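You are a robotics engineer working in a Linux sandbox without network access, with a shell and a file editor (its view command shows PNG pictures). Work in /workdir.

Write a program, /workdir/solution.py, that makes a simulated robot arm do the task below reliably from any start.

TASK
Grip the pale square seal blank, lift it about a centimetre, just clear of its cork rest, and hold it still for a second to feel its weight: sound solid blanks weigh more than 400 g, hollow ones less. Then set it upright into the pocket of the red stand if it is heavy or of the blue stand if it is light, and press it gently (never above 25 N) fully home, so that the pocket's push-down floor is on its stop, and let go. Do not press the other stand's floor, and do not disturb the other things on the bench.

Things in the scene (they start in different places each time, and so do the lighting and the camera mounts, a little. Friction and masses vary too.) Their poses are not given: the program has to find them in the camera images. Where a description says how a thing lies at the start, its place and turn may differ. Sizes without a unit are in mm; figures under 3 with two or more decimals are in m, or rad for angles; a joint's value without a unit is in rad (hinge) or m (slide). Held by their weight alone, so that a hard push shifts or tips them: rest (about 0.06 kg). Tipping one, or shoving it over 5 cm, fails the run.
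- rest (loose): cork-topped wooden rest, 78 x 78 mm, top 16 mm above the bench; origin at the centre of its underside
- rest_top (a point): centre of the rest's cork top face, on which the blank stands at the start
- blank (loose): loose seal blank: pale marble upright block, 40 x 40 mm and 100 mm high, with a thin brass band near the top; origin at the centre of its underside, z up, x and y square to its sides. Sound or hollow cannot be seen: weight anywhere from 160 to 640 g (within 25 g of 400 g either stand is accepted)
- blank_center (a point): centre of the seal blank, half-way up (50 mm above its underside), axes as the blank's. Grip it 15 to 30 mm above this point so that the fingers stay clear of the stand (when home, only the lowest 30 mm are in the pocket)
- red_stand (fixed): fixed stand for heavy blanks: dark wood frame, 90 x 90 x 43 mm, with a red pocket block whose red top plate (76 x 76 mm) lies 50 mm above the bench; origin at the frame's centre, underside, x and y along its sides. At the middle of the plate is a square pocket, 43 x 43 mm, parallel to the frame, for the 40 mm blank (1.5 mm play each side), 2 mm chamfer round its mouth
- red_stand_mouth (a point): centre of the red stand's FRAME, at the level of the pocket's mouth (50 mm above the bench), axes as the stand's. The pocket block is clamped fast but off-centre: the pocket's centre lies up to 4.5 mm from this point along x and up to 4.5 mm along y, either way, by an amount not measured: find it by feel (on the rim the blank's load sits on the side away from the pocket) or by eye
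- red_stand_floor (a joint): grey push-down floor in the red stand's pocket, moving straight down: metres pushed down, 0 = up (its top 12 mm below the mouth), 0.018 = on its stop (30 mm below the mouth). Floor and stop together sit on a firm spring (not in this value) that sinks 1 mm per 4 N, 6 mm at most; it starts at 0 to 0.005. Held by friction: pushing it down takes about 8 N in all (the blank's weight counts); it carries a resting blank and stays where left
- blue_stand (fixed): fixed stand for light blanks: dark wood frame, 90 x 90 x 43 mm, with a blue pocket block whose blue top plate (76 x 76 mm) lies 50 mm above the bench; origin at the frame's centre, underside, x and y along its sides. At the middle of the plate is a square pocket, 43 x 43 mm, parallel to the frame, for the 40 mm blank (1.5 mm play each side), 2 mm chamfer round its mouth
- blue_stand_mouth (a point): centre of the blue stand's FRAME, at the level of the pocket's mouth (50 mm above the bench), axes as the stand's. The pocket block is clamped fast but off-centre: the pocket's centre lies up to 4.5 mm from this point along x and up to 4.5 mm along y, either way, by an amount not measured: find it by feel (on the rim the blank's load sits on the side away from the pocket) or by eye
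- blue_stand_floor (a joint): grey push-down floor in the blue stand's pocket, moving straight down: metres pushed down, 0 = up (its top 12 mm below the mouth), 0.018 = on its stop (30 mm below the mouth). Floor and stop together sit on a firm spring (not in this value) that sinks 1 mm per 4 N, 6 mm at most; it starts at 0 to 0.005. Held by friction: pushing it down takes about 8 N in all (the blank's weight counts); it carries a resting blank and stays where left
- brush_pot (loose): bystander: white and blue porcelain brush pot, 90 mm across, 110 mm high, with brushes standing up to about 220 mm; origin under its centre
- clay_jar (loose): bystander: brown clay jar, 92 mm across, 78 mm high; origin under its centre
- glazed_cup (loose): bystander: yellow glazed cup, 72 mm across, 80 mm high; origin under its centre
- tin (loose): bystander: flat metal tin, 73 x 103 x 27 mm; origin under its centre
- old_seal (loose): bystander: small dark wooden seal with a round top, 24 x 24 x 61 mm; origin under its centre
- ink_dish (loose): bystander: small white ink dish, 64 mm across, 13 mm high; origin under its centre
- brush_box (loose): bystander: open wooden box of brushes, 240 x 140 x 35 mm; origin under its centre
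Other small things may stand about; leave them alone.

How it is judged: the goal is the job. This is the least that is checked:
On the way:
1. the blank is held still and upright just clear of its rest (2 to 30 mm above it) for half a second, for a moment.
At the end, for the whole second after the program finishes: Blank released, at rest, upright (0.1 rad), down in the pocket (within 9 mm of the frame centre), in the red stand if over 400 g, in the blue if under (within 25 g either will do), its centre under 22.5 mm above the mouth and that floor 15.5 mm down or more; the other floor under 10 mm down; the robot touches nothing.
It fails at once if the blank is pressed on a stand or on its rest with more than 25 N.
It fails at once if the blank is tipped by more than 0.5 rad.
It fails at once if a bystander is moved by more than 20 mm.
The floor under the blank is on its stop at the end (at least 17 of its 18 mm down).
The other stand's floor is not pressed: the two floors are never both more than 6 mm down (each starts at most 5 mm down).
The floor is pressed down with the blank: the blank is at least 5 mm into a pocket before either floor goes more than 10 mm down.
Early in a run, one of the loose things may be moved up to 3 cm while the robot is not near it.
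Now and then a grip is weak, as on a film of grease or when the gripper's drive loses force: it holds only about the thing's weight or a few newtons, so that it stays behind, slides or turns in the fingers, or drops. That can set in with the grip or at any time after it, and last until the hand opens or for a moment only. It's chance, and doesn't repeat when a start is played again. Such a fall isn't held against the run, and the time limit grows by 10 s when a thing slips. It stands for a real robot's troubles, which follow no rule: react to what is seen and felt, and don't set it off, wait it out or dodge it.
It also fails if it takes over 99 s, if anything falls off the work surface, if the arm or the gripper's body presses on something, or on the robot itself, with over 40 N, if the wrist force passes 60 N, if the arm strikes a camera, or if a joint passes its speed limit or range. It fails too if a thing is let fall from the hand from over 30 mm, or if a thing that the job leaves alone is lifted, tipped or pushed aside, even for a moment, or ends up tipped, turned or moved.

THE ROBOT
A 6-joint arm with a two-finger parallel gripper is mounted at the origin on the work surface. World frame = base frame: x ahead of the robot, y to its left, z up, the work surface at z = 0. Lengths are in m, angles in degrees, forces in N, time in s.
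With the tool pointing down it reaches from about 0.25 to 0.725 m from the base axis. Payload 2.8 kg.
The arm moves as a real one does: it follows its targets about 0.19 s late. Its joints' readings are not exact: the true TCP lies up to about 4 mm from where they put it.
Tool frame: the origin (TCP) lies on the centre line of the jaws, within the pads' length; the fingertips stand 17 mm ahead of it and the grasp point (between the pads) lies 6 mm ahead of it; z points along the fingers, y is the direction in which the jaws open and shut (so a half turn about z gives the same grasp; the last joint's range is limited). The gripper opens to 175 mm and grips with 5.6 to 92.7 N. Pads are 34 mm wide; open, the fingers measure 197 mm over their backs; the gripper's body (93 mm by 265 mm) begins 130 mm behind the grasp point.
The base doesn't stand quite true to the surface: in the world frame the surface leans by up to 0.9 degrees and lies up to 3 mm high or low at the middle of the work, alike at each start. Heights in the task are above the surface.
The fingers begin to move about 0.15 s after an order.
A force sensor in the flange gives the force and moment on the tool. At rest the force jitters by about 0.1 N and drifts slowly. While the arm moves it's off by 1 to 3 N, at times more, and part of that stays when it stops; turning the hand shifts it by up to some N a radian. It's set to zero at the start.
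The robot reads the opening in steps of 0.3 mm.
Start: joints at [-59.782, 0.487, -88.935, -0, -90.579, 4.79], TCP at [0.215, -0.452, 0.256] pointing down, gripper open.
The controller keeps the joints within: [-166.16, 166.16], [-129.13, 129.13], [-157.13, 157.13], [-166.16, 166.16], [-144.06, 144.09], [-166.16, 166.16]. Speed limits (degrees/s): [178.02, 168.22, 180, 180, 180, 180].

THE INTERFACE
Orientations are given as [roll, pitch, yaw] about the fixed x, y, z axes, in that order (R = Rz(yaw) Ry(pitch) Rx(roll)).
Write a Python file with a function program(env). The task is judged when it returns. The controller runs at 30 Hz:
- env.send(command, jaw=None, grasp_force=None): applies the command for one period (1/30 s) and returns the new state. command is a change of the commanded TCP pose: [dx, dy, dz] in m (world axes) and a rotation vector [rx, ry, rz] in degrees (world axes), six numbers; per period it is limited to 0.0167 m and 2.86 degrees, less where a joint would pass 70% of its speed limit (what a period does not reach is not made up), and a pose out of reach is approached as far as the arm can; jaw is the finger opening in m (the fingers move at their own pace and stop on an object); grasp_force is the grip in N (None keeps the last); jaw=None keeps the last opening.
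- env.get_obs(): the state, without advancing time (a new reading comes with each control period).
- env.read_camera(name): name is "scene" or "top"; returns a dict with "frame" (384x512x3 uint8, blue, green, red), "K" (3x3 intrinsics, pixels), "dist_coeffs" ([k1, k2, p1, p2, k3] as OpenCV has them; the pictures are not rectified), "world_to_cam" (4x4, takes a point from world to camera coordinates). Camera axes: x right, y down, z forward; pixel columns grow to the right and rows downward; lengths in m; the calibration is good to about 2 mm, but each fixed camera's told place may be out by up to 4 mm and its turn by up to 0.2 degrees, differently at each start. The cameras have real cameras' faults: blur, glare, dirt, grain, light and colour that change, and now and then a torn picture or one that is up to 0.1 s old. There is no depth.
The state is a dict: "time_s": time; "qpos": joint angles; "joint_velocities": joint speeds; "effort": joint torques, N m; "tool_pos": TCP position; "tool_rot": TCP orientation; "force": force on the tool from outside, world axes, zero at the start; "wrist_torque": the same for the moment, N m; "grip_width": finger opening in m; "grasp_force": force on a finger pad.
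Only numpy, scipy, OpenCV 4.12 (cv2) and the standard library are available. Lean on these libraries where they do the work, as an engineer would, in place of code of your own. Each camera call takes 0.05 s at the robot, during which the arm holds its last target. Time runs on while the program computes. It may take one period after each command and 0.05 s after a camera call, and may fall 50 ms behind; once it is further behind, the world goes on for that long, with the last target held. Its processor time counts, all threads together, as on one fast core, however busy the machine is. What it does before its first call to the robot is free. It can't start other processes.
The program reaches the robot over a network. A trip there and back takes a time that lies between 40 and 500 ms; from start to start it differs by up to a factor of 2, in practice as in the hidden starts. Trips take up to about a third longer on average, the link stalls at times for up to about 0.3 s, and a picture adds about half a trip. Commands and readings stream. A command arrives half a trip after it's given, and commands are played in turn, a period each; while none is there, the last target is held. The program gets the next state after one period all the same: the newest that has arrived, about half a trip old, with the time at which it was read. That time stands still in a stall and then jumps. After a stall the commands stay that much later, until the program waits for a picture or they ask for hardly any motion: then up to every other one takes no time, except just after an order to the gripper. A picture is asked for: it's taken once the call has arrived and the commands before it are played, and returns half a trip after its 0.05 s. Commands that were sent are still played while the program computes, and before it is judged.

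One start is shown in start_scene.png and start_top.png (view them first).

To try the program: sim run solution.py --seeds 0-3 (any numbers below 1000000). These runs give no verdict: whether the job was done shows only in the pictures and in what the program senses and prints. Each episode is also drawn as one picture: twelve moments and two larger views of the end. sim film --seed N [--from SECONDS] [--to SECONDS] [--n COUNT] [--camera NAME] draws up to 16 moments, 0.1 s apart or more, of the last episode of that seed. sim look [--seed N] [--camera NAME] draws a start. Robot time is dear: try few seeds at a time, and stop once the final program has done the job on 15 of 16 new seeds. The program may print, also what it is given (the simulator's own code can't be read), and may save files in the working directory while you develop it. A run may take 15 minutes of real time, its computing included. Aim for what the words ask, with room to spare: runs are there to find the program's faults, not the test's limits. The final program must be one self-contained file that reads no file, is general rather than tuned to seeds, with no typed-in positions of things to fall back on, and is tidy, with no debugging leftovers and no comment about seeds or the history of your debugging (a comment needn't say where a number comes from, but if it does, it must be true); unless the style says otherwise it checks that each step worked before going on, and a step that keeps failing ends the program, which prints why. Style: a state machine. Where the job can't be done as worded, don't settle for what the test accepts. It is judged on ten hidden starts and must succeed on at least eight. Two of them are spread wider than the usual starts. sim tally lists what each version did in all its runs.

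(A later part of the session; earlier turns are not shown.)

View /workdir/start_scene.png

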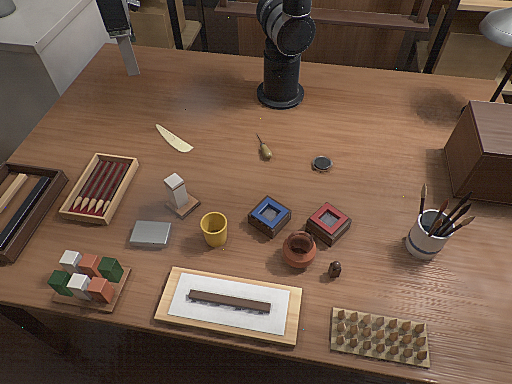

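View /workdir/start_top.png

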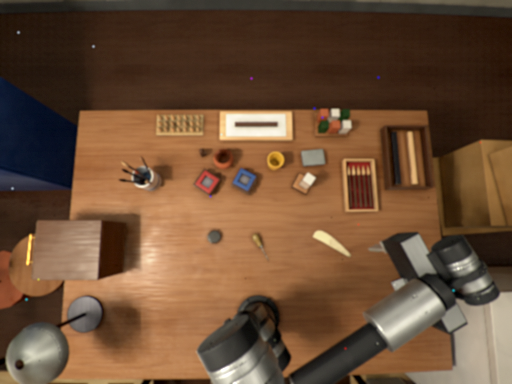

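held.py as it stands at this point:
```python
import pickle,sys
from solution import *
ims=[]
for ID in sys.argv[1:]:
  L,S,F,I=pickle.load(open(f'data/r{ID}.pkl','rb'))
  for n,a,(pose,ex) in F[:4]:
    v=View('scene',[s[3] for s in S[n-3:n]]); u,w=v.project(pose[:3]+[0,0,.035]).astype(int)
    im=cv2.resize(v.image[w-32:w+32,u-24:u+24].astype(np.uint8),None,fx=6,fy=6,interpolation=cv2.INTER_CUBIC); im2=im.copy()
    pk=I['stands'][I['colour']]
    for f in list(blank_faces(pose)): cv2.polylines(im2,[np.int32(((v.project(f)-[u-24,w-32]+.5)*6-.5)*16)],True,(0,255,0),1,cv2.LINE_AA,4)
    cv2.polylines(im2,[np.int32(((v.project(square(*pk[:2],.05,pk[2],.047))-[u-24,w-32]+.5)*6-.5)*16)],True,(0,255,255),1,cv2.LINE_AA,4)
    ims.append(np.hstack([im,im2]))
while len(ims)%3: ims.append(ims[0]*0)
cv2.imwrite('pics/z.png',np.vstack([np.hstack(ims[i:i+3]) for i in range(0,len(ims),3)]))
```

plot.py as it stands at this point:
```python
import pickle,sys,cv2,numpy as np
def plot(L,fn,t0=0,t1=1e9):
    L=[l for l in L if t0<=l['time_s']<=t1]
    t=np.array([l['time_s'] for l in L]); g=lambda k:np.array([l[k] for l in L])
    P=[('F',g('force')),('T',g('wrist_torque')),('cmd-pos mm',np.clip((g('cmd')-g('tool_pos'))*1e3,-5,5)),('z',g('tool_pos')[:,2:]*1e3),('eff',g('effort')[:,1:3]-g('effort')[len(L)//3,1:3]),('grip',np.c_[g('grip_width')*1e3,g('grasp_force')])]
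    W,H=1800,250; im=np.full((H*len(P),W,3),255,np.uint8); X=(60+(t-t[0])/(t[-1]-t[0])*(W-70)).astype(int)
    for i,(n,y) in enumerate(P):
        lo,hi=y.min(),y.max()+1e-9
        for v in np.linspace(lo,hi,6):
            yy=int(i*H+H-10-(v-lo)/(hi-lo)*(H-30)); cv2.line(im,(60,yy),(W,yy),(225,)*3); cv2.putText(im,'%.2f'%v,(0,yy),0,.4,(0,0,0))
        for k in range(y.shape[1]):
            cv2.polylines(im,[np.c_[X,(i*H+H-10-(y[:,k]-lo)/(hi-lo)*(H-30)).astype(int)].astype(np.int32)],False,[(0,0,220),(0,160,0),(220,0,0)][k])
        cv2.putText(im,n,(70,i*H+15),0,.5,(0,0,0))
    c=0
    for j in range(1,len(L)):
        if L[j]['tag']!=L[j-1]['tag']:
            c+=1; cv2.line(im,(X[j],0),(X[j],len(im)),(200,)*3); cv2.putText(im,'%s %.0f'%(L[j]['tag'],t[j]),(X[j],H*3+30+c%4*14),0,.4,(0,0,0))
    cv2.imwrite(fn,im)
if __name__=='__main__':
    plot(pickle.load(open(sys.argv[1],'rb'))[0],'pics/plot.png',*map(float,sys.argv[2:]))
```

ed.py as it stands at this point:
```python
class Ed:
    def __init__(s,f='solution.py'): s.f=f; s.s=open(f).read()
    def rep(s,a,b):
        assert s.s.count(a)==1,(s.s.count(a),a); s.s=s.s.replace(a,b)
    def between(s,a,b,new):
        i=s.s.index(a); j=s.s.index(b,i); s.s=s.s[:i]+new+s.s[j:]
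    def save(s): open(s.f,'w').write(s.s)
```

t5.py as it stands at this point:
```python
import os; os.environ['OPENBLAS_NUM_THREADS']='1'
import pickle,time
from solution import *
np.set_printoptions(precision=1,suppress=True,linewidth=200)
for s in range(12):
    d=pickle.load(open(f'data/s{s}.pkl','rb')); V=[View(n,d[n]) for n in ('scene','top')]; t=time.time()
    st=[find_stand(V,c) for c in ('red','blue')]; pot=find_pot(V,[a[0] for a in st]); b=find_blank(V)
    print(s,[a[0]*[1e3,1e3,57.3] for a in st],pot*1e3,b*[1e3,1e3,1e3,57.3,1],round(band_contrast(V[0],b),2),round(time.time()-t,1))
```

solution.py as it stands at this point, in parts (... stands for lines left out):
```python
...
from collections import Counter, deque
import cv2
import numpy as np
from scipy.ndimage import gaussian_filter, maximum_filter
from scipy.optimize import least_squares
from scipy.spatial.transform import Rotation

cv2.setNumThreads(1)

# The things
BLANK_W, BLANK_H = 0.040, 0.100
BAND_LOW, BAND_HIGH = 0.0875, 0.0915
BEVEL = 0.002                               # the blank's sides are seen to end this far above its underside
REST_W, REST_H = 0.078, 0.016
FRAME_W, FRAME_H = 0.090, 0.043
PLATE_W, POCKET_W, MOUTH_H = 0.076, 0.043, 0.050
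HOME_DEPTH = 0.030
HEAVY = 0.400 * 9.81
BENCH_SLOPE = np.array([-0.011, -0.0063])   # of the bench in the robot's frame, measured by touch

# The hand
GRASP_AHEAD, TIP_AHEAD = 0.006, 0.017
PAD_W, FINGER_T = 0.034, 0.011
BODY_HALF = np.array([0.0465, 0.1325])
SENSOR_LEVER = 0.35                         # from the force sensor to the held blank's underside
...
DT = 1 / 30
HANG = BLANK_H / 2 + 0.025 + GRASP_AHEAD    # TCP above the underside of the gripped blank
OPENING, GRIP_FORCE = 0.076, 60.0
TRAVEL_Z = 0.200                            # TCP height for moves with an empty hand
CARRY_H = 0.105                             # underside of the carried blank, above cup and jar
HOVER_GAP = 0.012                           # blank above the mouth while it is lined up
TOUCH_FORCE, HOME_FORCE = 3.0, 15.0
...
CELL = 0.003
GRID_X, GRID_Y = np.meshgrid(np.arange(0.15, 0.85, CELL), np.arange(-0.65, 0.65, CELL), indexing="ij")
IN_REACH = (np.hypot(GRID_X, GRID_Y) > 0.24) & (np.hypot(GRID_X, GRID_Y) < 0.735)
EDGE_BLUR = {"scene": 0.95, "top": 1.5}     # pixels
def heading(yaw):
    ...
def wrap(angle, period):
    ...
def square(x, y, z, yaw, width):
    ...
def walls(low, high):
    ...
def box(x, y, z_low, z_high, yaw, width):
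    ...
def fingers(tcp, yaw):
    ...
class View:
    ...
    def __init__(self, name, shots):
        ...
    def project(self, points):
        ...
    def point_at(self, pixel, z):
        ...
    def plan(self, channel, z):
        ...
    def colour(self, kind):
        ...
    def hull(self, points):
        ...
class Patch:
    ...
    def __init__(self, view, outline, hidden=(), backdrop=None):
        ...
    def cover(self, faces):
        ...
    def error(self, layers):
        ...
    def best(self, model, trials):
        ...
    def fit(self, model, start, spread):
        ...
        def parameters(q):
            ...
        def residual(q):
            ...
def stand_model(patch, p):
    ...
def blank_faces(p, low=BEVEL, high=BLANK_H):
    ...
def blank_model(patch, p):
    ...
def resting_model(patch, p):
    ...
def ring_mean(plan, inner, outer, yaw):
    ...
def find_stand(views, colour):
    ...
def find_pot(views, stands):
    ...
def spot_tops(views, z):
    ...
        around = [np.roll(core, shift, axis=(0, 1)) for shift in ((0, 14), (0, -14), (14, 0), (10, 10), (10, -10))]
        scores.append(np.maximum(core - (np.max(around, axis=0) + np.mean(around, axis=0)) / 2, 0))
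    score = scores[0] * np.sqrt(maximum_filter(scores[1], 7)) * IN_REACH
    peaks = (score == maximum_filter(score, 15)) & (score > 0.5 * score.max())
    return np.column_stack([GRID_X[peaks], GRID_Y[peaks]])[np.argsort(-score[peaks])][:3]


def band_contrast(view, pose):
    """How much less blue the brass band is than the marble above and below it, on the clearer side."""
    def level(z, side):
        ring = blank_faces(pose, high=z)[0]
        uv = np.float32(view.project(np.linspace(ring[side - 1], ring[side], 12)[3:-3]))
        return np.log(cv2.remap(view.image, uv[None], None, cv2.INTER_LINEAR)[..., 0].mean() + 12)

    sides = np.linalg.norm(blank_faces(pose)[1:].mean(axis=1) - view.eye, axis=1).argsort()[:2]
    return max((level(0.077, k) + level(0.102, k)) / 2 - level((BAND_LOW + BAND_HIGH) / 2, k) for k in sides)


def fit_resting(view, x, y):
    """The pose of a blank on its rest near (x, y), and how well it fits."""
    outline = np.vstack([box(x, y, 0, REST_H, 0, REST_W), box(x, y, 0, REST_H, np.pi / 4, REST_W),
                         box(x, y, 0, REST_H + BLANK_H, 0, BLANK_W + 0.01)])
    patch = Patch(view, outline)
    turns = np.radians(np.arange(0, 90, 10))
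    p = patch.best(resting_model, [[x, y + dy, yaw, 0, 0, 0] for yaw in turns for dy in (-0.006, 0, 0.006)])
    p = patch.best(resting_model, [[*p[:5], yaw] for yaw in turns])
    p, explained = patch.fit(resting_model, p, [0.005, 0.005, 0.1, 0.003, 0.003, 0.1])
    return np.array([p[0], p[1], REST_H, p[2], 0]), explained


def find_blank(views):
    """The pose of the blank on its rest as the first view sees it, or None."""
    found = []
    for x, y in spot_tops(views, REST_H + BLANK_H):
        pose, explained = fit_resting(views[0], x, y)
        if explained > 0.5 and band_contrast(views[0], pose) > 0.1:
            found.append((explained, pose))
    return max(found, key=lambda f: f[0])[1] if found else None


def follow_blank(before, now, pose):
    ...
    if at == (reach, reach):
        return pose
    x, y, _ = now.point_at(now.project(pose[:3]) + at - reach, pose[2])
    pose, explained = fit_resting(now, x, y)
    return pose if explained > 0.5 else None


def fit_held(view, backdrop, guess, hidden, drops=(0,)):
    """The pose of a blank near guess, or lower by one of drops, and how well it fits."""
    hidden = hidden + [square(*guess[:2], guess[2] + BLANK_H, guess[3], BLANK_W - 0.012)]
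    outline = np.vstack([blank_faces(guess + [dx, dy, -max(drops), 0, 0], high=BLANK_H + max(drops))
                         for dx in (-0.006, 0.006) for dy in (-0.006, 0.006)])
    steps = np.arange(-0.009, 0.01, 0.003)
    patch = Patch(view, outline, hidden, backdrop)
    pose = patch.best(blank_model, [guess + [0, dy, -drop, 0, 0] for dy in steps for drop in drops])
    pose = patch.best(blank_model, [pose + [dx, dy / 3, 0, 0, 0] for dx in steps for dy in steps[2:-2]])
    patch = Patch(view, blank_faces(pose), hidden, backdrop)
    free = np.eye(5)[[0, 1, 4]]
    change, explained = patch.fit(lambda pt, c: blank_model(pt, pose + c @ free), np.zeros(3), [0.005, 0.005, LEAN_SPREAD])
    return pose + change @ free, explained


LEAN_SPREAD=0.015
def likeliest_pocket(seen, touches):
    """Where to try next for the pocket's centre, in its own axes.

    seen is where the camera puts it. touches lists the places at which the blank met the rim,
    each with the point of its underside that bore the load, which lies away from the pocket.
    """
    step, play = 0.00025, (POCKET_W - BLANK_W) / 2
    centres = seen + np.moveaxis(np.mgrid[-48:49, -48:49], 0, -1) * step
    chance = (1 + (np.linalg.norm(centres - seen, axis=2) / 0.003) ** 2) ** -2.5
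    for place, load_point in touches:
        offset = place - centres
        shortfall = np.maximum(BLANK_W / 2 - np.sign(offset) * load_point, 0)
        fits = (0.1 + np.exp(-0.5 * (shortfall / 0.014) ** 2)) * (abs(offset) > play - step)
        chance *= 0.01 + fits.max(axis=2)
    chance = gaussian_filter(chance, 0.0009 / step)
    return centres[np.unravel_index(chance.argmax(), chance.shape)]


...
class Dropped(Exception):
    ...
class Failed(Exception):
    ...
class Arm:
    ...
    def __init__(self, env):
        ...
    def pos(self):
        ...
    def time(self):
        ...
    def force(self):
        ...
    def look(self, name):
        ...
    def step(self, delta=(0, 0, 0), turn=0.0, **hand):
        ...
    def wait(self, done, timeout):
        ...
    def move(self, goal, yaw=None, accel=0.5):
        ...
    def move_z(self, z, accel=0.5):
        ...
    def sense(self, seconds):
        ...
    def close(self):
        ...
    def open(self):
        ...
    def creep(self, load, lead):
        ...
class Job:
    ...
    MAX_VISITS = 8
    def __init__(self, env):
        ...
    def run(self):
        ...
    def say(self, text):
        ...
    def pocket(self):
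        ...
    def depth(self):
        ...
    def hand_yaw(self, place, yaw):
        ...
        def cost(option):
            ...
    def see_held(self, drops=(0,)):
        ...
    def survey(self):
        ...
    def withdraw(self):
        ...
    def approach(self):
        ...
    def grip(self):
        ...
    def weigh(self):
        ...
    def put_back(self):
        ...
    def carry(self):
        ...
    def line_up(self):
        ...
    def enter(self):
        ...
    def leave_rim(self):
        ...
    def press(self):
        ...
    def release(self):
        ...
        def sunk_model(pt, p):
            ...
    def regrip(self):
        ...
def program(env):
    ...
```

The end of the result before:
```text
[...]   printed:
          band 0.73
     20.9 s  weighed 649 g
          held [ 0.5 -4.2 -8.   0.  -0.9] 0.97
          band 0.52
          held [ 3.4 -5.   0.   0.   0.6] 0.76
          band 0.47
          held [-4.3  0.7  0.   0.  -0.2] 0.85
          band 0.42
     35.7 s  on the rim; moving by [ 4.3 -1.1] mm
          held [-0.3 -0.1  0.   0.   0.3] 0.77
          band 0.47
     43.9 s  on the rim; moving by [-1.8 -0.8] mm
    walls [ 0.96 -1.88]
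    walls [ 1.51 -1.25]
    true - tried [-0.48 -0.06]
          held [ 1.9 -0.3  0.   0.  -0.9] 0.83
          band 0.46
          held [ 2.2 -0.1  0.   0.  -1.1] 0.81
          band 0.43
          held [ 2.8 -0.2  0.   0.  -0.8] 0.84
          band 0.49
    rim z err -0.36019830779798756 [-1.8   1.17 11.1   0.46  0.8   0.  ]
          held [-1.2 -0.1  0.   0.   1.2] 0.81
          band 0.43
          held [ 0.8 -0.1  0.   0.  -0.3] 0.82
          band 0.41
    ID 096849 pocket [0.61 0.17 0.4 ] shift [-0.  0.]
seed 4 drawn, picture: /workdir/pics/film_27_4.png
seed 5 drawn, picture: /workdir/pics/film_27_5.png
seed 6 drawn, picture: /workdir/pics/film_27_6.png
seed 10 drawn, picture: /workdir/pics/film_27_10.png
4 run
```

```bash
cd /workdir; cat > held.py <<'E'
import pickle,sys
from solution import *
ims=[]
for ID in sys.argv[1:]:
  ID,ks=ID.split(':')
  L,S,F,I=pickle.load(open(f'data/{ID}.pkl','rb'))
  for k in ks:
    n,a,(pose,ex)=F[int(k)]
    v=View('scene',[s[3] for s in S[n-3:n]]); u,w=v.project(pose[:3]+[0,0,.035]).astype(int)
    raw=np.median([s[3]['frame'] for s in S[n-3:n]],0)
    im=cv2.resize(raw[w-28:w+28,u-20:u+20].astype(np.uint8),None,fx=8,fy=8,interpolation=cv2.INTER_CUBIC); im2=im.copy()
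    pk=I['stands'][I['colour']]
    dr=lambda f,c:cv2.polylines(im2,[np.int32(((v.project(f)-[u-20,w-28]+.5)*8-.5)*16)],True,c,1,cv2.LINE_AA,4)
    for f in list(blank_faces(pose)): dr(f,(0,255,0))
    dr(blank_faces(pose,high=.0895)[0],(255,0,255)); dr(square(*pk[:2],.05,pk[2],.044),(0,255,255))
    ims.append(np.hstack([im,im2]))
while len(ims)%3: ims.append(ims[0]*0)
cv2.imwrite('pics/z.png',np.vstack([np.hstack(ims[i:i+3]) for i in range(0,len(ims),3)]))
E
python3 held.py c4:123 c6:156 c10:123 c10:478
```

View /workdir/pics/z.png

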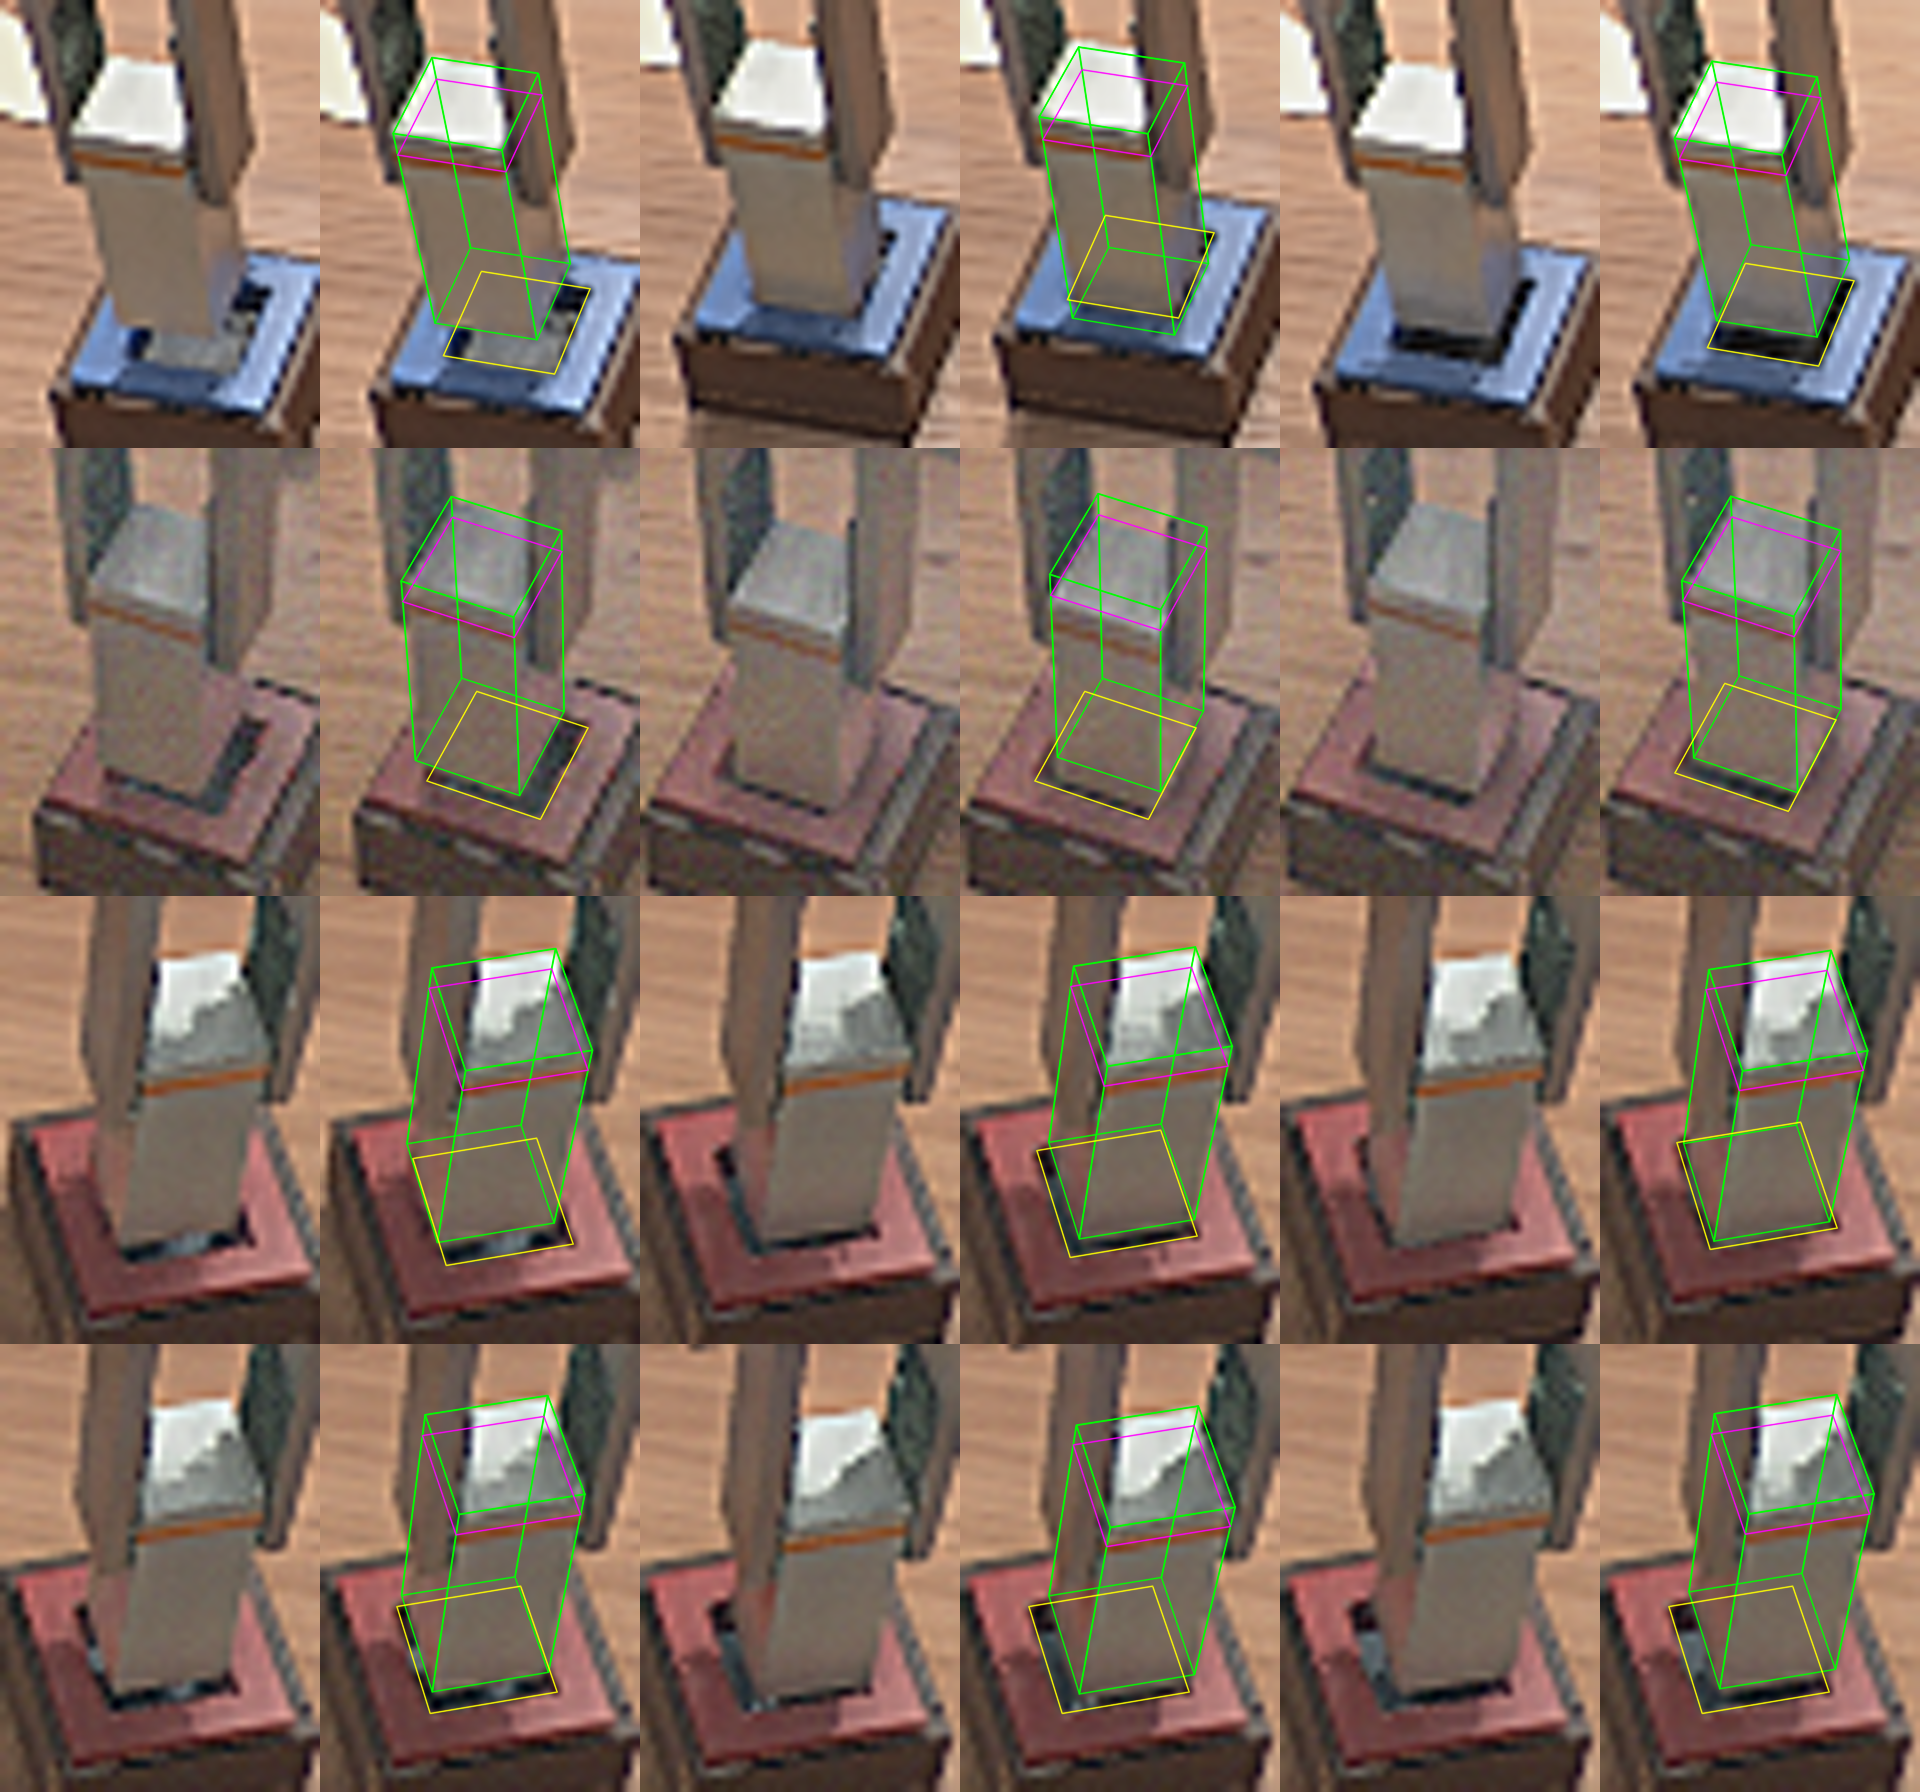

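```bash
cd /workdir; cat > t11.py <<'E'
import os; os.environ['OPENBLAS_NUM_THREADS']='1'
import pickle,solution
from solution import *
np.set_printoptions(precision=1,suppress=True,linewidth=200)
def fit2(view,bd,pose,hidden,low,top_hide):
    hidden=list(hidden)
    if top_hide: hidden.append(square(*pose[:2],pose[2]+BLANK_H,pose[3],top_hide))
    pt=Patch(view,blank_faces(pose),hidden,bd)
    if low:
        near=pose[:2]+.02*(view.eye[:2]-pose[:2])/np.linalg.norm(view.eye[:2]-pose[:2])
        keep=pt.uv1[1]<view.project(np.r_[near,pose[2]+low])[1]
        pt.uv1,pt.pixels,pt.ground,pt.weight=pt.uv1[:,keep],pt.pixels[keep],pt.ground[:,keep],pt.weight[keep]
    c,e=pt.fit(lambda p,c:blank_model(p,pose+np.r_[c,0,0,0]),np.zeros(2),[.005,.005])
    return pose+np.r_[c,0,0,0]
def scan(view,pose):
    d=view.eye[:2]-pose[:2]; d/=np.linalg.norm(d); ch=-view.colour('blue')
    n=heading(pose[3]); n=n*np.sign(n@d); t=np.array([-n[1],n[0]])
    ds=np.arange(-.008,.008,.0001)
    P=pose[:2]+n*.02+np.linspace(-.013,.013,14)[None,:,None]*t+ds[:,None,None]*d
    lv=lambda z:cv2.remap(ch,np.float32(view.project(np.dstack([P,np.full(P.shape[:2],pose[2]+z)]))),None,cv2.INTER_CUBIC).mean(1)
    sc=lv(.0895)-(lv(.0825)+lv(.0965))/2
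    from scipy.ndimage import gaussian_filter1d as g
    return pose+np.r_[d*ds[g(sc,8).argmax()],0,0,0]
for f in ('c2','c6','c10','c4'):
    L,S,F,I=pickle.load(open(f'data/{f}.pkl','rb')); VS=[View('scene',[s[3] for s in S[:3]]),View('top',[s[3] for s in S[3:6]])]
    if f=='c2': C,zr=np.array([.44416,.27759]),.12895
    elif f=='c4':
        r=[l for l in L if l['tag']=='leave_rim']; zr=r[5]['tool_pos'][2]; C=L[-1]['tool_pos'][:2]*[1,0]+[0,[l for l in L if l['tag']=='press'][0]['tool_pos'][1]]
    else: C,zr=I['free']
    pk=find_stand(VS,I['colour'])[0]; d=VS[0].eye[:2]-pk[:2]; d/=np.linalg.norm(d); Rm=np.array([d,[-d[1],d[0]]])
    for n,a,(pose,ex) in F:
        l=L[min(S[n-1][2]+3,len(L)-1)]; true=np.r_[pk[:2]+l['tool_pos'][:2]-C,l['tool_pos'][2]-zr+.05-.0004,pose[3],0]
        v=View('scene',[s[3] for s in S[n-3:n]]); tcp=np.r_[true[:2],l['tool_pos'][2]]; hid=fingers(tcp,pose[3])
        R=[fit2(v,VS[0],true,hid,lo,th) for lo,th in ((0,.028),(.02,.028),(.02,.04),(.02,0))]; R.append(scan(v,R[1]))
        print(f,'h %.1f (assumed %+.1f)'%(true[2]*1e3-50,(a[0][2]-true[2])*1e3),'F%.0f'%l['force'][2],*[Rm@(p-true)[:2]*1e3 for p in R])
E
python3 t11.py
```

```text
c2 h 56.9 (assumed -1.6) F-5 [-1.5 -1. ] [-2.7 -0.8] [-0.5 -0.9] [-0.6 -0.9] [-0.9 -0.8]
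c2 h 13.9 (assumed -1.7) F-5 [-1.3 -0.4] [-1.6 -0.3] [-0.8 -0.3] [-0.7 -0.3] [-1.5 -0.3]
c2 h 13.6 (assumed -1.7) F-6 [-1.8 -0.4] [-2.  -0.3] [-0.7 -0.4] [-0.6 -0.4] [-1.2 -0.3]
c2 h -0.4 (assumed +0.4) F9 [-3.2 -0.4] [-3.3 -0.4] [-1.6 -0.6] [-1.6 -0.6] [-1.7 -0.4]
c6 h 54.0 (assumed +1.3) F-5 [-1.2 -0.1] [-0.5  0.7] [-0.8  0.7] [-0.5  0.7] [-0.7  0.7]
c6 h 11.0 (assumed +1.3) F-4 [-1.9 -0.2] [-1.7 -0.1] [-2.  0.] [-1.8 -0. ] [-1.4 -0.1]
c6 h 5.0 (assumed +1.3) F-5 [-1.8  0.1] [-1.7  0.2] [-1.8  0.2] [-1.7  0.2] [-1.   0.2]
c6 h 12.5 (assumed +1.3) F-6 [-1.7 -0.3] [-1.5  0. ] [-1.6  0.1] [-1.6  0.1] [-1.1  0. ]
c6 h 20.0 (assumed +1.3) F-5 [-1.  -0.5] [-0.8  0.2] [-1.   0.2] [-0.8  0.2] [-1.1  0.2]
c6 h -0.4 (assumed +0.4) F6 [-2.6 -0.5] [-1.5  0.1] [-1.7  0.1] [-1.7  0.1] [-0.9  0.1]
c6 h 4.9 (assumed +0.4) F-5 [-2.2 -0.3] [-1.7 -0. ] [-1.7 -0. ] [-1.8 -0. ] [-1. -0.]
c10 h 49.1 (assumed +6.2) F-6 [-1.2 -1.4] [-2.2 -1.7] [-0.8 -1.5] [-2.8 -1.8] [-0.5 -1.7]
c10 h 6.0 (assumed +6.2) F-6 [-2.2 -1.8] [-2.6 -1.7] [-0.8 -1.6] [-4.6 -2. ] [-0.6 -1.7]
c10 h -0.5 (assumed +0.1) F6 [-2.7 -1.2] [-2.9 -0.9] [-1.2 -0.7] [-3.1 -1. ] [-0.8 -0.9]
c10 h -0.4 (assumed +0.0) F6 [-2.6 -1. ] [-2.3 -1.4] [-1.  -1.3] [-2.9 -1.4] [-0.7 -1.4]
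c10 h 6.3 (assumed +0.0) F-6 [-2.  -1.6] [-2.7 -1.4] [-1.  -1.2] [-3.3 -1.5] [-0.6 -1.4]
c10 h 13.7 (assumed +0.0) F-6 [-2.1 -1.6] [-2.5 -1.6] [-1.  -1.3] [-2.9 -1.6] [-0.5 -1.6]
c10 h 21.2 (assumed +0.0) F-6 [-1.7 -1.7] [-2.1 -1.7] [-0.9 -1.5] [-3.  -1.9] [-0.5 -1.7]
c10 h -0.4 (assumed +0.4) F6 [-2.8 -1. ] [-2.7 -0.5] [-1.4 -0.3] [-3.9 -0.7] [-1.  -0.5]
c10 h 4.9 (assumed +0.4) F-7 [-2.6 -1.4] [-3.  -1.1] [-1.  -0.8] [-4.  -1.2] [-0.7 -1.1]
Traceback (most recent call last):
  File "/workdir/t11.py", line 28, in <module>
    r=[l for l in L if l['tag']=='leave_rim']; zr=r[5]['tool_pos'][2]; C=L[-1]['tool_pos'][:2]*[1,0]+[0,[l for l in L if l['tag']=='press'][0]['tool_pos'][1]]
                                                                                                        ~~~~~~~~~~~~~~~~~~~~~~~~~~~~~~~~~~~^^^
IndexError: list index out of range
```

```bash
cd /workdir; python3 plot.py data/c10.pkl 8 36
cat > t12.py <<'E'
import os; os.environ['OPENBLAS_NUM_THREADS']='1'
import pickle,solution
from solution import *
np.set_printoptions(precision=1,suppress=True,linewidth=220)
def smodel(patch,p):
    x,y,yaw,fx,fy,depth=p
    mouth=square(x,y,MOUTH_H,yaw,.044); floor=square(x,y,MOUTH_H-depth,yaw,.043)
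    inside=patch.cover([floor]+walls(mouth,floor))*patch.cover([mouth])
    return [inside,patch.cover(box(x,y,MOUTH_H-.002,MOUTH_H,yaw,.0765)),patch.cover(box(x+fx,y+fy,0,FRAME_H,yaw,FRAME_W))]
def fit(v,g,model,hide,tight,chroma=None):
    x,y,yaw=g
    pt=Patch(v,square(x,y,.05,yaw,.07) if tight else box(x,y,.02,MOUTH_H,yaw,FRAME_W),[square(x,y,.05,yaw,hide)] if hide else [])
    if chroma:
        u,w=pt.uv1[:2].astype(int); pt.pixels=np.c_[v.colour(chroma)[w,u]*150.,v.colour('grey')[w,u]*20].astype(float)
    return pt.fit(model,[x,y,yaw,0,0,.0145],[.003,.003,.1,.002,.002,.001])[0][:3]
old=np.load('res.npy'); E=[]
for s in range(12):
    d=pickle.load(open(f'data/s{s}.pkl','rb')); V=[View(n,d[n]) for n in ('scene','top')]; r=[]
    for k,c in enumerate(('red','blue')):
        a,b=find_stand(V,c)
        R=np.array([old[s,k,0,:3],a,fit(V[0],a,smodel,0,0),fit(V[0],a,smodel,.03,1),fit(V[0],a,smodel,.03,1,c),fit(V[0],a,smodel,0,1,c)])
        print(s,c,*((R-a)[:,:2]*1e3),np.degrees(R[:,2]-b[2])); r.append(R[:,:2]-b[:2])
    E.append((r[0]-r[1])*1e3)
print(np.std(E,0))
E
python3 t12.py
```

View /workdir/pics/plot.png

```text
0 red [ 0.1 -0.2] [0. 0.] [-1.1  1.1] [-1.1  1.4] [-1.3  1. ] [-1.1  0.9] [ 0.1 -0.  -0.1  0.5  0.9  0.8]
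0 blue [-0.4 -0.4] [0. 0.] [0.2 0.7] [0.1 0.7] [-0.3 -0. ] [-0.1  0. ] [1.4 1.3 1.2 1.2 1.3 1.3]
1 red [-0.5 -0.5] [0. 0.] [-0.3  0.5] [-0.3  0.4] [-0.5 -0.3] [-0.3 -0.3] [-0.2 -0.  -0.1 -0.4 -0.2 -0.2]
1 blue [-0.3 -0.4] [0. 0.] [-0.3  0.7] [-0.3  0.7] [ 0.1 -0.2] [ 0.1 -0.2] [-0.3 -0.3 -0.4 -0.7 -0.7 -0.7]
2 red [-0.1  0.1] [0. 0.] [-0.1  0.1] [-0.2  0. ] [-0.6 -0.4] [-0.5 -0.4] [-0.9 -1.  -1.1 -1.1 -1.  -1. ]
2 blue [-0.2  0. ] [0. 0.] [-0.1  0.3] [-0.1  0.1] [-0.5  0.2] [-0.4  0.3] [-1.1 -1.  -1.  -1.1 -0.9 -0.9]
3 red [-0.1 -0.1] [0. 0.] [-0.2  0.2] [-0.6 -0.4] [-0.6 -0.2] [-0.5 -0.1] [0.3 0.4 0.4 0.4 0.2 0.2]
3 blue [-0.1 -0.4] [0. 0.] [0.1 0.6] [-0.   0.5] [-0.3 -0.4] [-0.2 -0.4] [1.9 1.8 1.8 1.7 1.8 1.8]
4 red [-0.1 -0.1] [0. 0.] [-0.3  0.4] [-0.2  0.6] [0.4 0.9] [0.5 0.8] [0.3 0.4 0.3 0.4 0.4 0.4]
4 blue [-0.   0.1] [0. 0.] [-0.6 -0.5] [-0.5 -0.5] [-0.7 -0.6] [-0.7 -0.6] [ 0.5  0.5  0.4  0.  -0.1 -0.1]
5 red [-0.6 -0.1] [0. 0.] [-0.2  0.8] [-0.2  0.7] [-0.7  0.5] [-0.4  0.7] [-0.   0.3  0.2  0.   0.9  0.6]
5 blue [-0.2 -0.2] [0. 0.] [0.  0.6] [0.1 0.5] [-0.2 -0.3] [-0.1 -0.3] [-0.3 -0.4 -0.4 -0.4 -0.2 -0.2]
6 red [-5.2 -2.2] [0. 0.] [-0.8 -1. ] [-0.8 -0.6] [-1.2 -1.5] [-1.1 -1.4] [-0.1 -0.2 -0.4 -0.8 -0.9 -0.9]
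6 blue [ 0.1 -0.2] [0. 0.] [-0.7  0.4] [-0.5  0.1] [0.2 0.6] [0.3 0.7] [ 0.1 -0.1 -0.   0.2  0.4  0.4]
7 red [-0.2  0.1] [0. 0.] [0.  0.1] [-0.2  0.1] [-0.3  0.6] [-0.1  0.6] [0.7 0.7 0.7 0.8 0.6 0.6]
7 blue [-0.4 -0.1] [0. 0.] [0.2 0.2] [-0.2 -0.1] [-0.5 -0.6] [-0.4 -0.6] [-0.6 -0.6 -0.6 -0.5 -0.5 -0.5]
8 red [-0.1  0.7] [0. 0.] [-0.8 -0.7] [-0.9 -1.1] [-1.  -1.1] [-1.  -1.1] [0.8 1.2 1.3 0.6 1.1 1.4]
8 blue [0.2 0.6] [0. 0.] [-0.  -0.4] [ 0.  -0.4] [ 0.3 -1.1] [ 0.3 -1.1] [0.7 0.7 1.  0.4 0.3 0.4]
9 red [0.3 0.5] [0. 0.] [0.2 0.9] [0.1 1.3] [0.4 1.6] [0.5 1.5] [ 0.5  0.4  0.2 -0.   1.   1. ]
9 blue [-1. -0.] [0. 0.] [-0.4  0.5] [-0.6  0.7] [-1.3  0.7] [-1.2  0.8] [-0.1  0.3  0.2 -0.2 -0.8 -0.8]
10 red [ 0.1 -1.3] [0. 0.] [-0.7 -0. ] [-0.9  0.2] [-0.6 -0.7] [-0.4 -0.7] [2.4 2.3 2.4 2.6 2.4 2.3]
10 blue [-0.8 -0.3] [0. 0.] [-0.4  0.5] [-0.8  0.4] [-1.3  0.2] [-1.2  0.2] [0.3 0.2 0.1 0.  0.2 0.2]
11 red [-0.  -0.7] [0. 0.] [-1.1 -1.7] [-1.6 -2. ] [-0.5 -0.9] [-0.4 -1.1] [-1.9 -2.4 -2.4 -2.5 -1.7 -1.6]
11 blue [-0.1  0.4] [0. 0.] [-0.1  0.2] [-0.3  0.2] [0.3 0.7] [0.4 0.7] [-0.3 -0.1  0.5  0.5 -0.1 -0.1]
[[2.3 1. ]
 [2.  1.2]
 [2.  1. ]
 [2.  1. ]
 [1.8 1.3]
 [1.8 1.3]]
```

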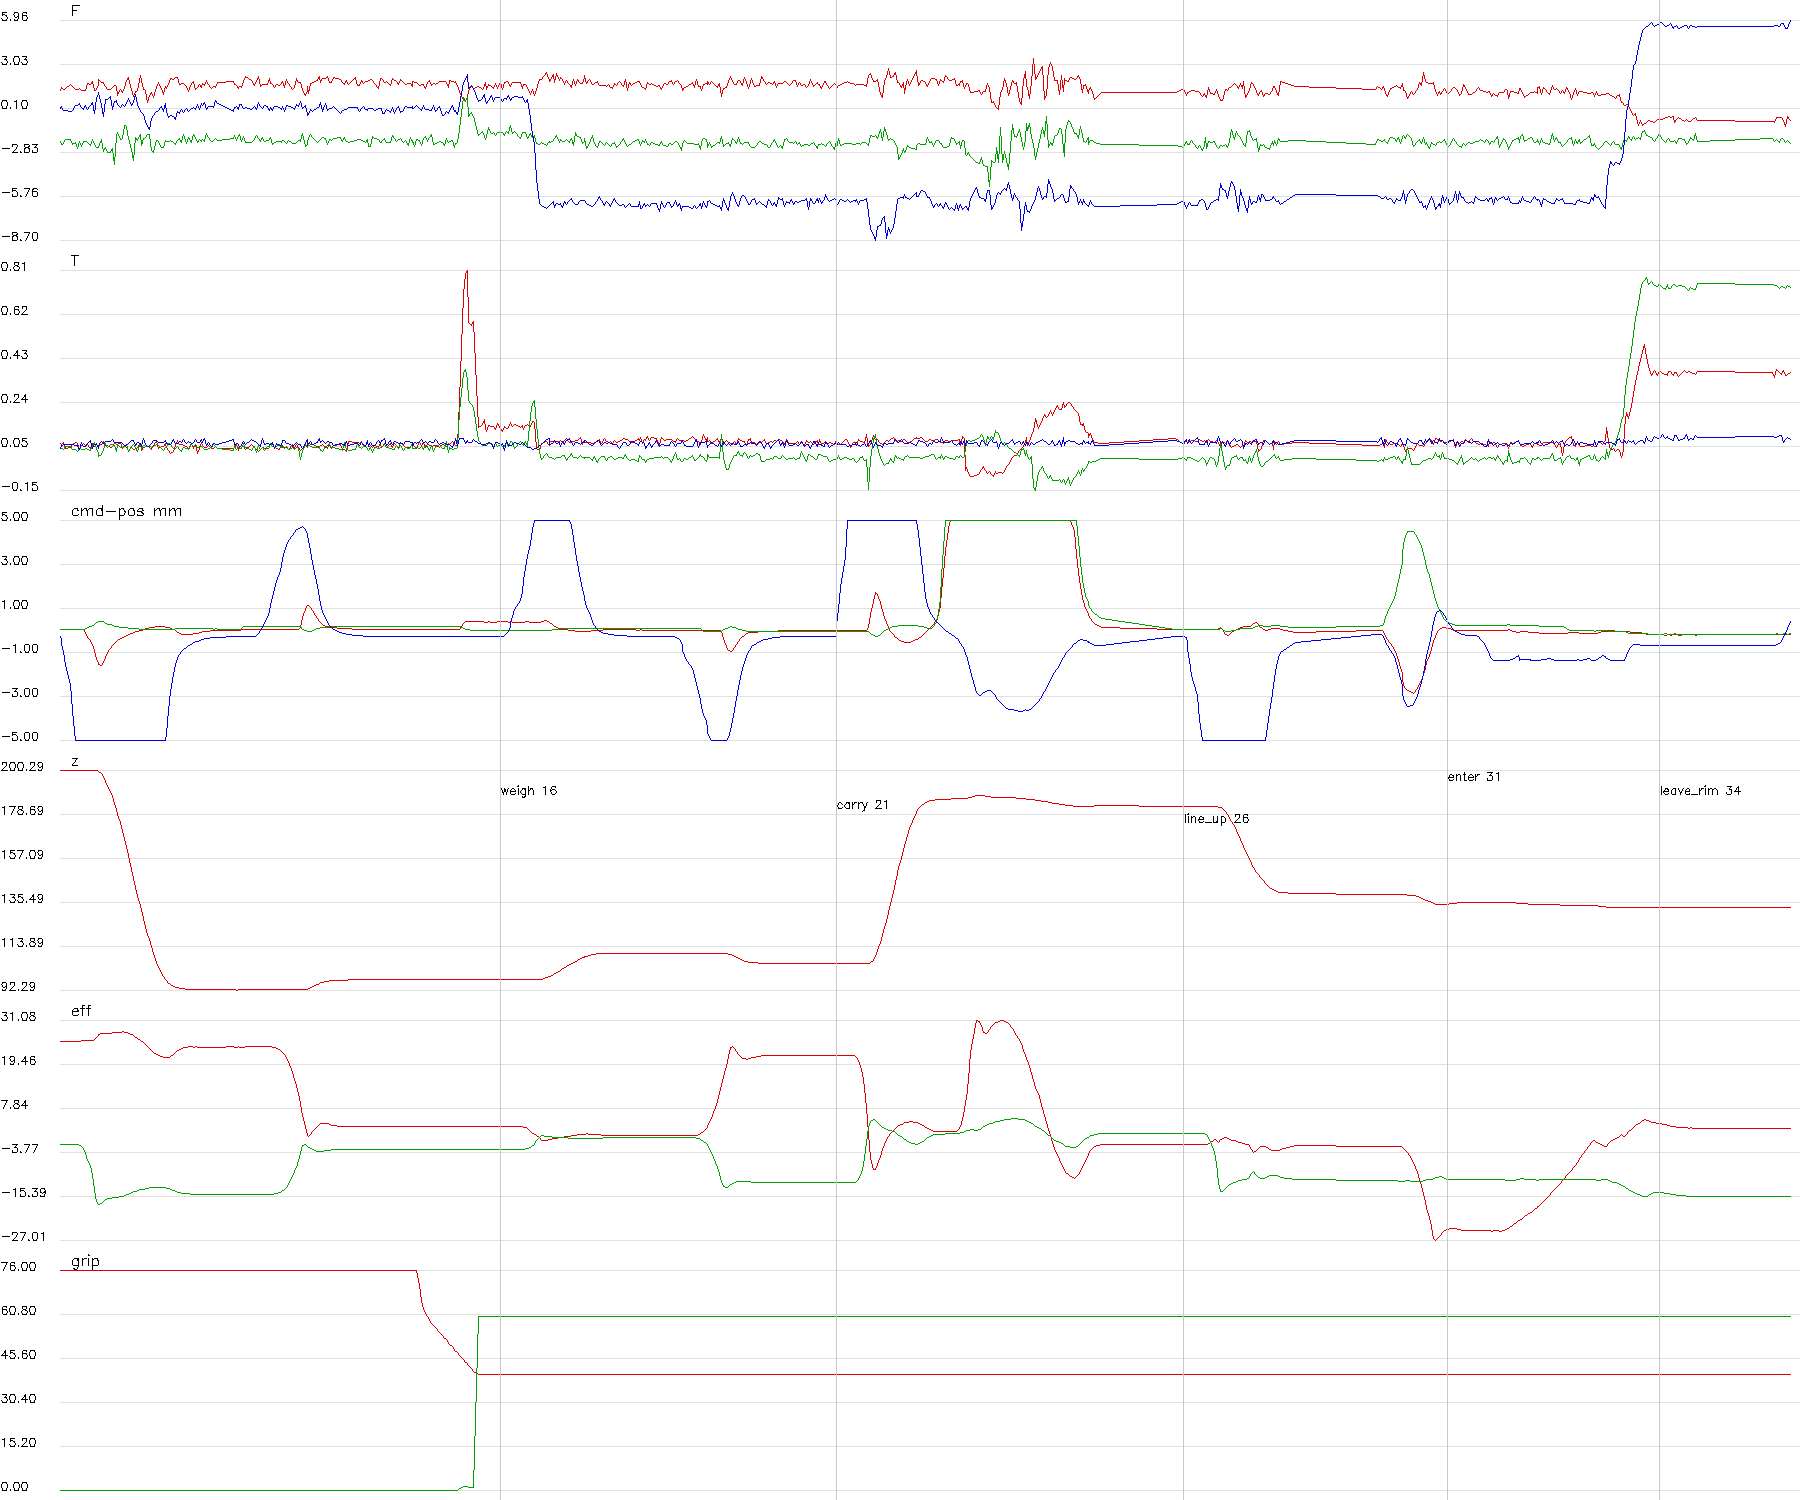

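```bash
cd /workdir; python3 - <<'E'
from ed import Ed
e=Ed()
e.rep("0.0875, 0.0915","0.0885, 0.0925")
e.rep("BEVEL = 0.002 ","BEVEL = 0.003 ")
e.rep("[-0.011, -0.0063]","[0.010, -0.003]")
e.between("def band_contrast","def fit_resting",'''def band_contrast(view, poses):
    """For each pose, how much warmer in colour its band is than the marble above and below it.

    Only the side facing along the pose's yaw is used: the fingers never cover it.
    """
    poses = np.atleast_2d(poses)
    out = heading(poses[0, 3])
    out *= np.sign(out @ (view.eye[:2] - poses[0, :2]))
    line = out * BLANK_W / 2 + np.outer(np.linspace(-0.012, 0.012, 12), [-out[1], out[0]])
    warm = -view.colour("blue")

    def level(z):
        points = poses[:, None, :3] + np.column_stack([line, np.full(len(line), z)])
        return cv2.remap(warm, np.float32(view.project(points)), None, cv2.INTER_LINEAR).mean(axis=1)

    middle = (BAND_LOW + BAND_HIGH) / 2
    return level(middle) - np.maximum(level(middle - 0.011), level(middle + 0.011))


''')
e.rep("band_contrast(views[0], pose) > 0.1:","band_contrast(views[0], [pose]) + band_contrast(views[0], [pose + [0, 0, 0, np.pi / 2, 0]]) > 0.1:")
e.between("def fit_held","def likeliest_pocket",'''def fit_held(view, backdrop, guess, hidden):
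    """The pose of the held blank, taken to be at the height of guess, or None.

    The band is found first: it stays crisp where shadows blur the blank's ends.
    """
    along, across = (np.r_[heading(guess[3] + turn), 0, 0, 0] for turn in (0, np.pi / 2))
    trials = guess + np.outer(np.arange(-0.04, 0.04, 0.0005), along)
    contrast = band_contrast(view, trials)
    if contrast.max() < 0.08:
        return None
    trials = trials[contrast.argmax()] + np.outer(np.arange(-0.03, 0.03, 0.002), across)
    pose = Patch(view, np.vstack([blank_faces(p) for p in trials[[0, -1]]]), hidden, backdrop).best(blank_model, trials)
    patch = Patch(view, blank_faces(pose), hidden + [blank_faces(pose)[0]], backdrop)
    pivot = np.r_[0, 0, 0, 0, 1] - along * BAND_LOW
    for free in (np.array([along, across, pivot]), np.array([along, across])):
        change, explained = patch.fit(lambda pt, c: blank_model(pt, pose + c @ free),
                                      np.zeros(len(free)), [0.005, 0.005, 0.03][:len(free)])
        print('%.1f'%np.degrees(change[-1]),round(contrast.max(),2),round(explained,2),end=' ') if len(free)==3 else 0
    return pose + change @ free


''')
e.save()
E
cat > t13.py <<'E'
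import os; os.environ['OPENBLAS_NUM_THREADS']='1'
import pickle,solution,time
from solution import *
np.set_printoptions(precision=1,suppress=True,linewidth=200)
for f in ('c2','c6','c10','c4','c5','r108709'):
    L,S,F,I=pickle.load(open(f'data/{f}.pkl','rb')); VS=[View('scene',[s[3] for s in S[:3]]),View('top',[s[3] for s in S[3:6]])]
    ent=[l for l in L if l['tag'] in('enter','press')][-1]['tool_pos']
    if f=='c2': C,zr=np.array([.44416,.27759]),.12895
    elif f=='c4':
        zr=[l for l in L if l['tag']=='leave_rim'][5]['tool_pos'][2]; C=[l for l in L if l['tag']=='enter'][-1]['tool_pos'][:2]-[.0006,0]; print('zr',zr)
    elif f=='c5': C=[l for l in L if l['tag']=='enter'][-1]['tool_pos'][:2]; zr=.131-.002
    elif f=='r108709': C=ent[:2]; zr=.1325
    else: C,zr=I['free']
    pk=find_stand(VS,I['colour'])[0]; d=VS[0].eye[:2]-pk[:2]; d/=np.linalg.norm(d); Rm=np.array([d,[-d[1],d[0]]])
    for n,a,(pose,ex) in F:
        l=L[min(S[n-1][2]+3,len(L)-1)]; true=np.r_[pk[:2]+l['tool_pos'][:2]-C,l['tool_pos'][2]-zr+.05-.0003,pose[3],0]
        v=View('scene',[s[3] for s in S[n-3:n]]); g=a[0].copy(); g[2]=true[2]
        p=fit_held(v,VS[0],g,a[1])
        print(f,'h %.1f'%(true[2]*1e3-50),'F%.0f'%l['force'][2],None if p is None else Rm@(p-true)[:2]*1e3)
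E
python3 t13.py; sed -i 's/round(band_contrast(V\[0\],b),2)/band_contrast(V[0],[b])*100,band_contrast(V[0],[b+[0,0,0,np.pi\/2,0]])*100/' t5.py; python3 t5.py | cut -c75-
```

```text
 [ 485.5 -269.1   16.    76.5    0. ] [19.8] [29.2] 4.5
0.] [456.3 112.2  16.   10.1   0. ] [28.9] [-12.8] 4.4
1.] [478.1 -85.8  16.   88.7   0. ] [0.5] [40.6] 4.6
8.] [544.2 250.   16.   -5.4   0. ] [25.2] [-6.9] 4.6
1.] [671.5 -10.3  16.   -2.2   0. ] [23.4] [-1.9] 4.7
 [ 528.2 -204.2   16.    68.3    0. ] [25.5] [31.2] 4.1
 [ 549.8 -167.7   16.    64.     0. ] [27.] [18.1] 3.2
 [ 444.9 -261.6   16.     9.7    0. ] [18.4] [0.1] 3.1
0.] [497.8 -59.   16.    5.5   0. ] [45.5] [-10.1] 3.3
7.] [ 545.7 -217.6   16.    28.4    0. ] [40.5] [-11.2] 3.6
60.] [ 419.3 -133.4   16.    44.5    0. ] [44.2] [11.7] 3.3
69.] [467.2 -92.9  16.   66.8   0. ] [18.3] [25.9] 3.5
Traceback (most recent call last):
  File "/workdir/t13.py", line 7, in <module>
    ent=[l for l in L if l['tag'] in('enter','press')][-1]['tool_pos']
        ~~~~~~~~~~~~~~~~~~~~~~~~~~~~~~~~~~~~~~~~~~~~~~^^^^
IndexError: list index out of range
```

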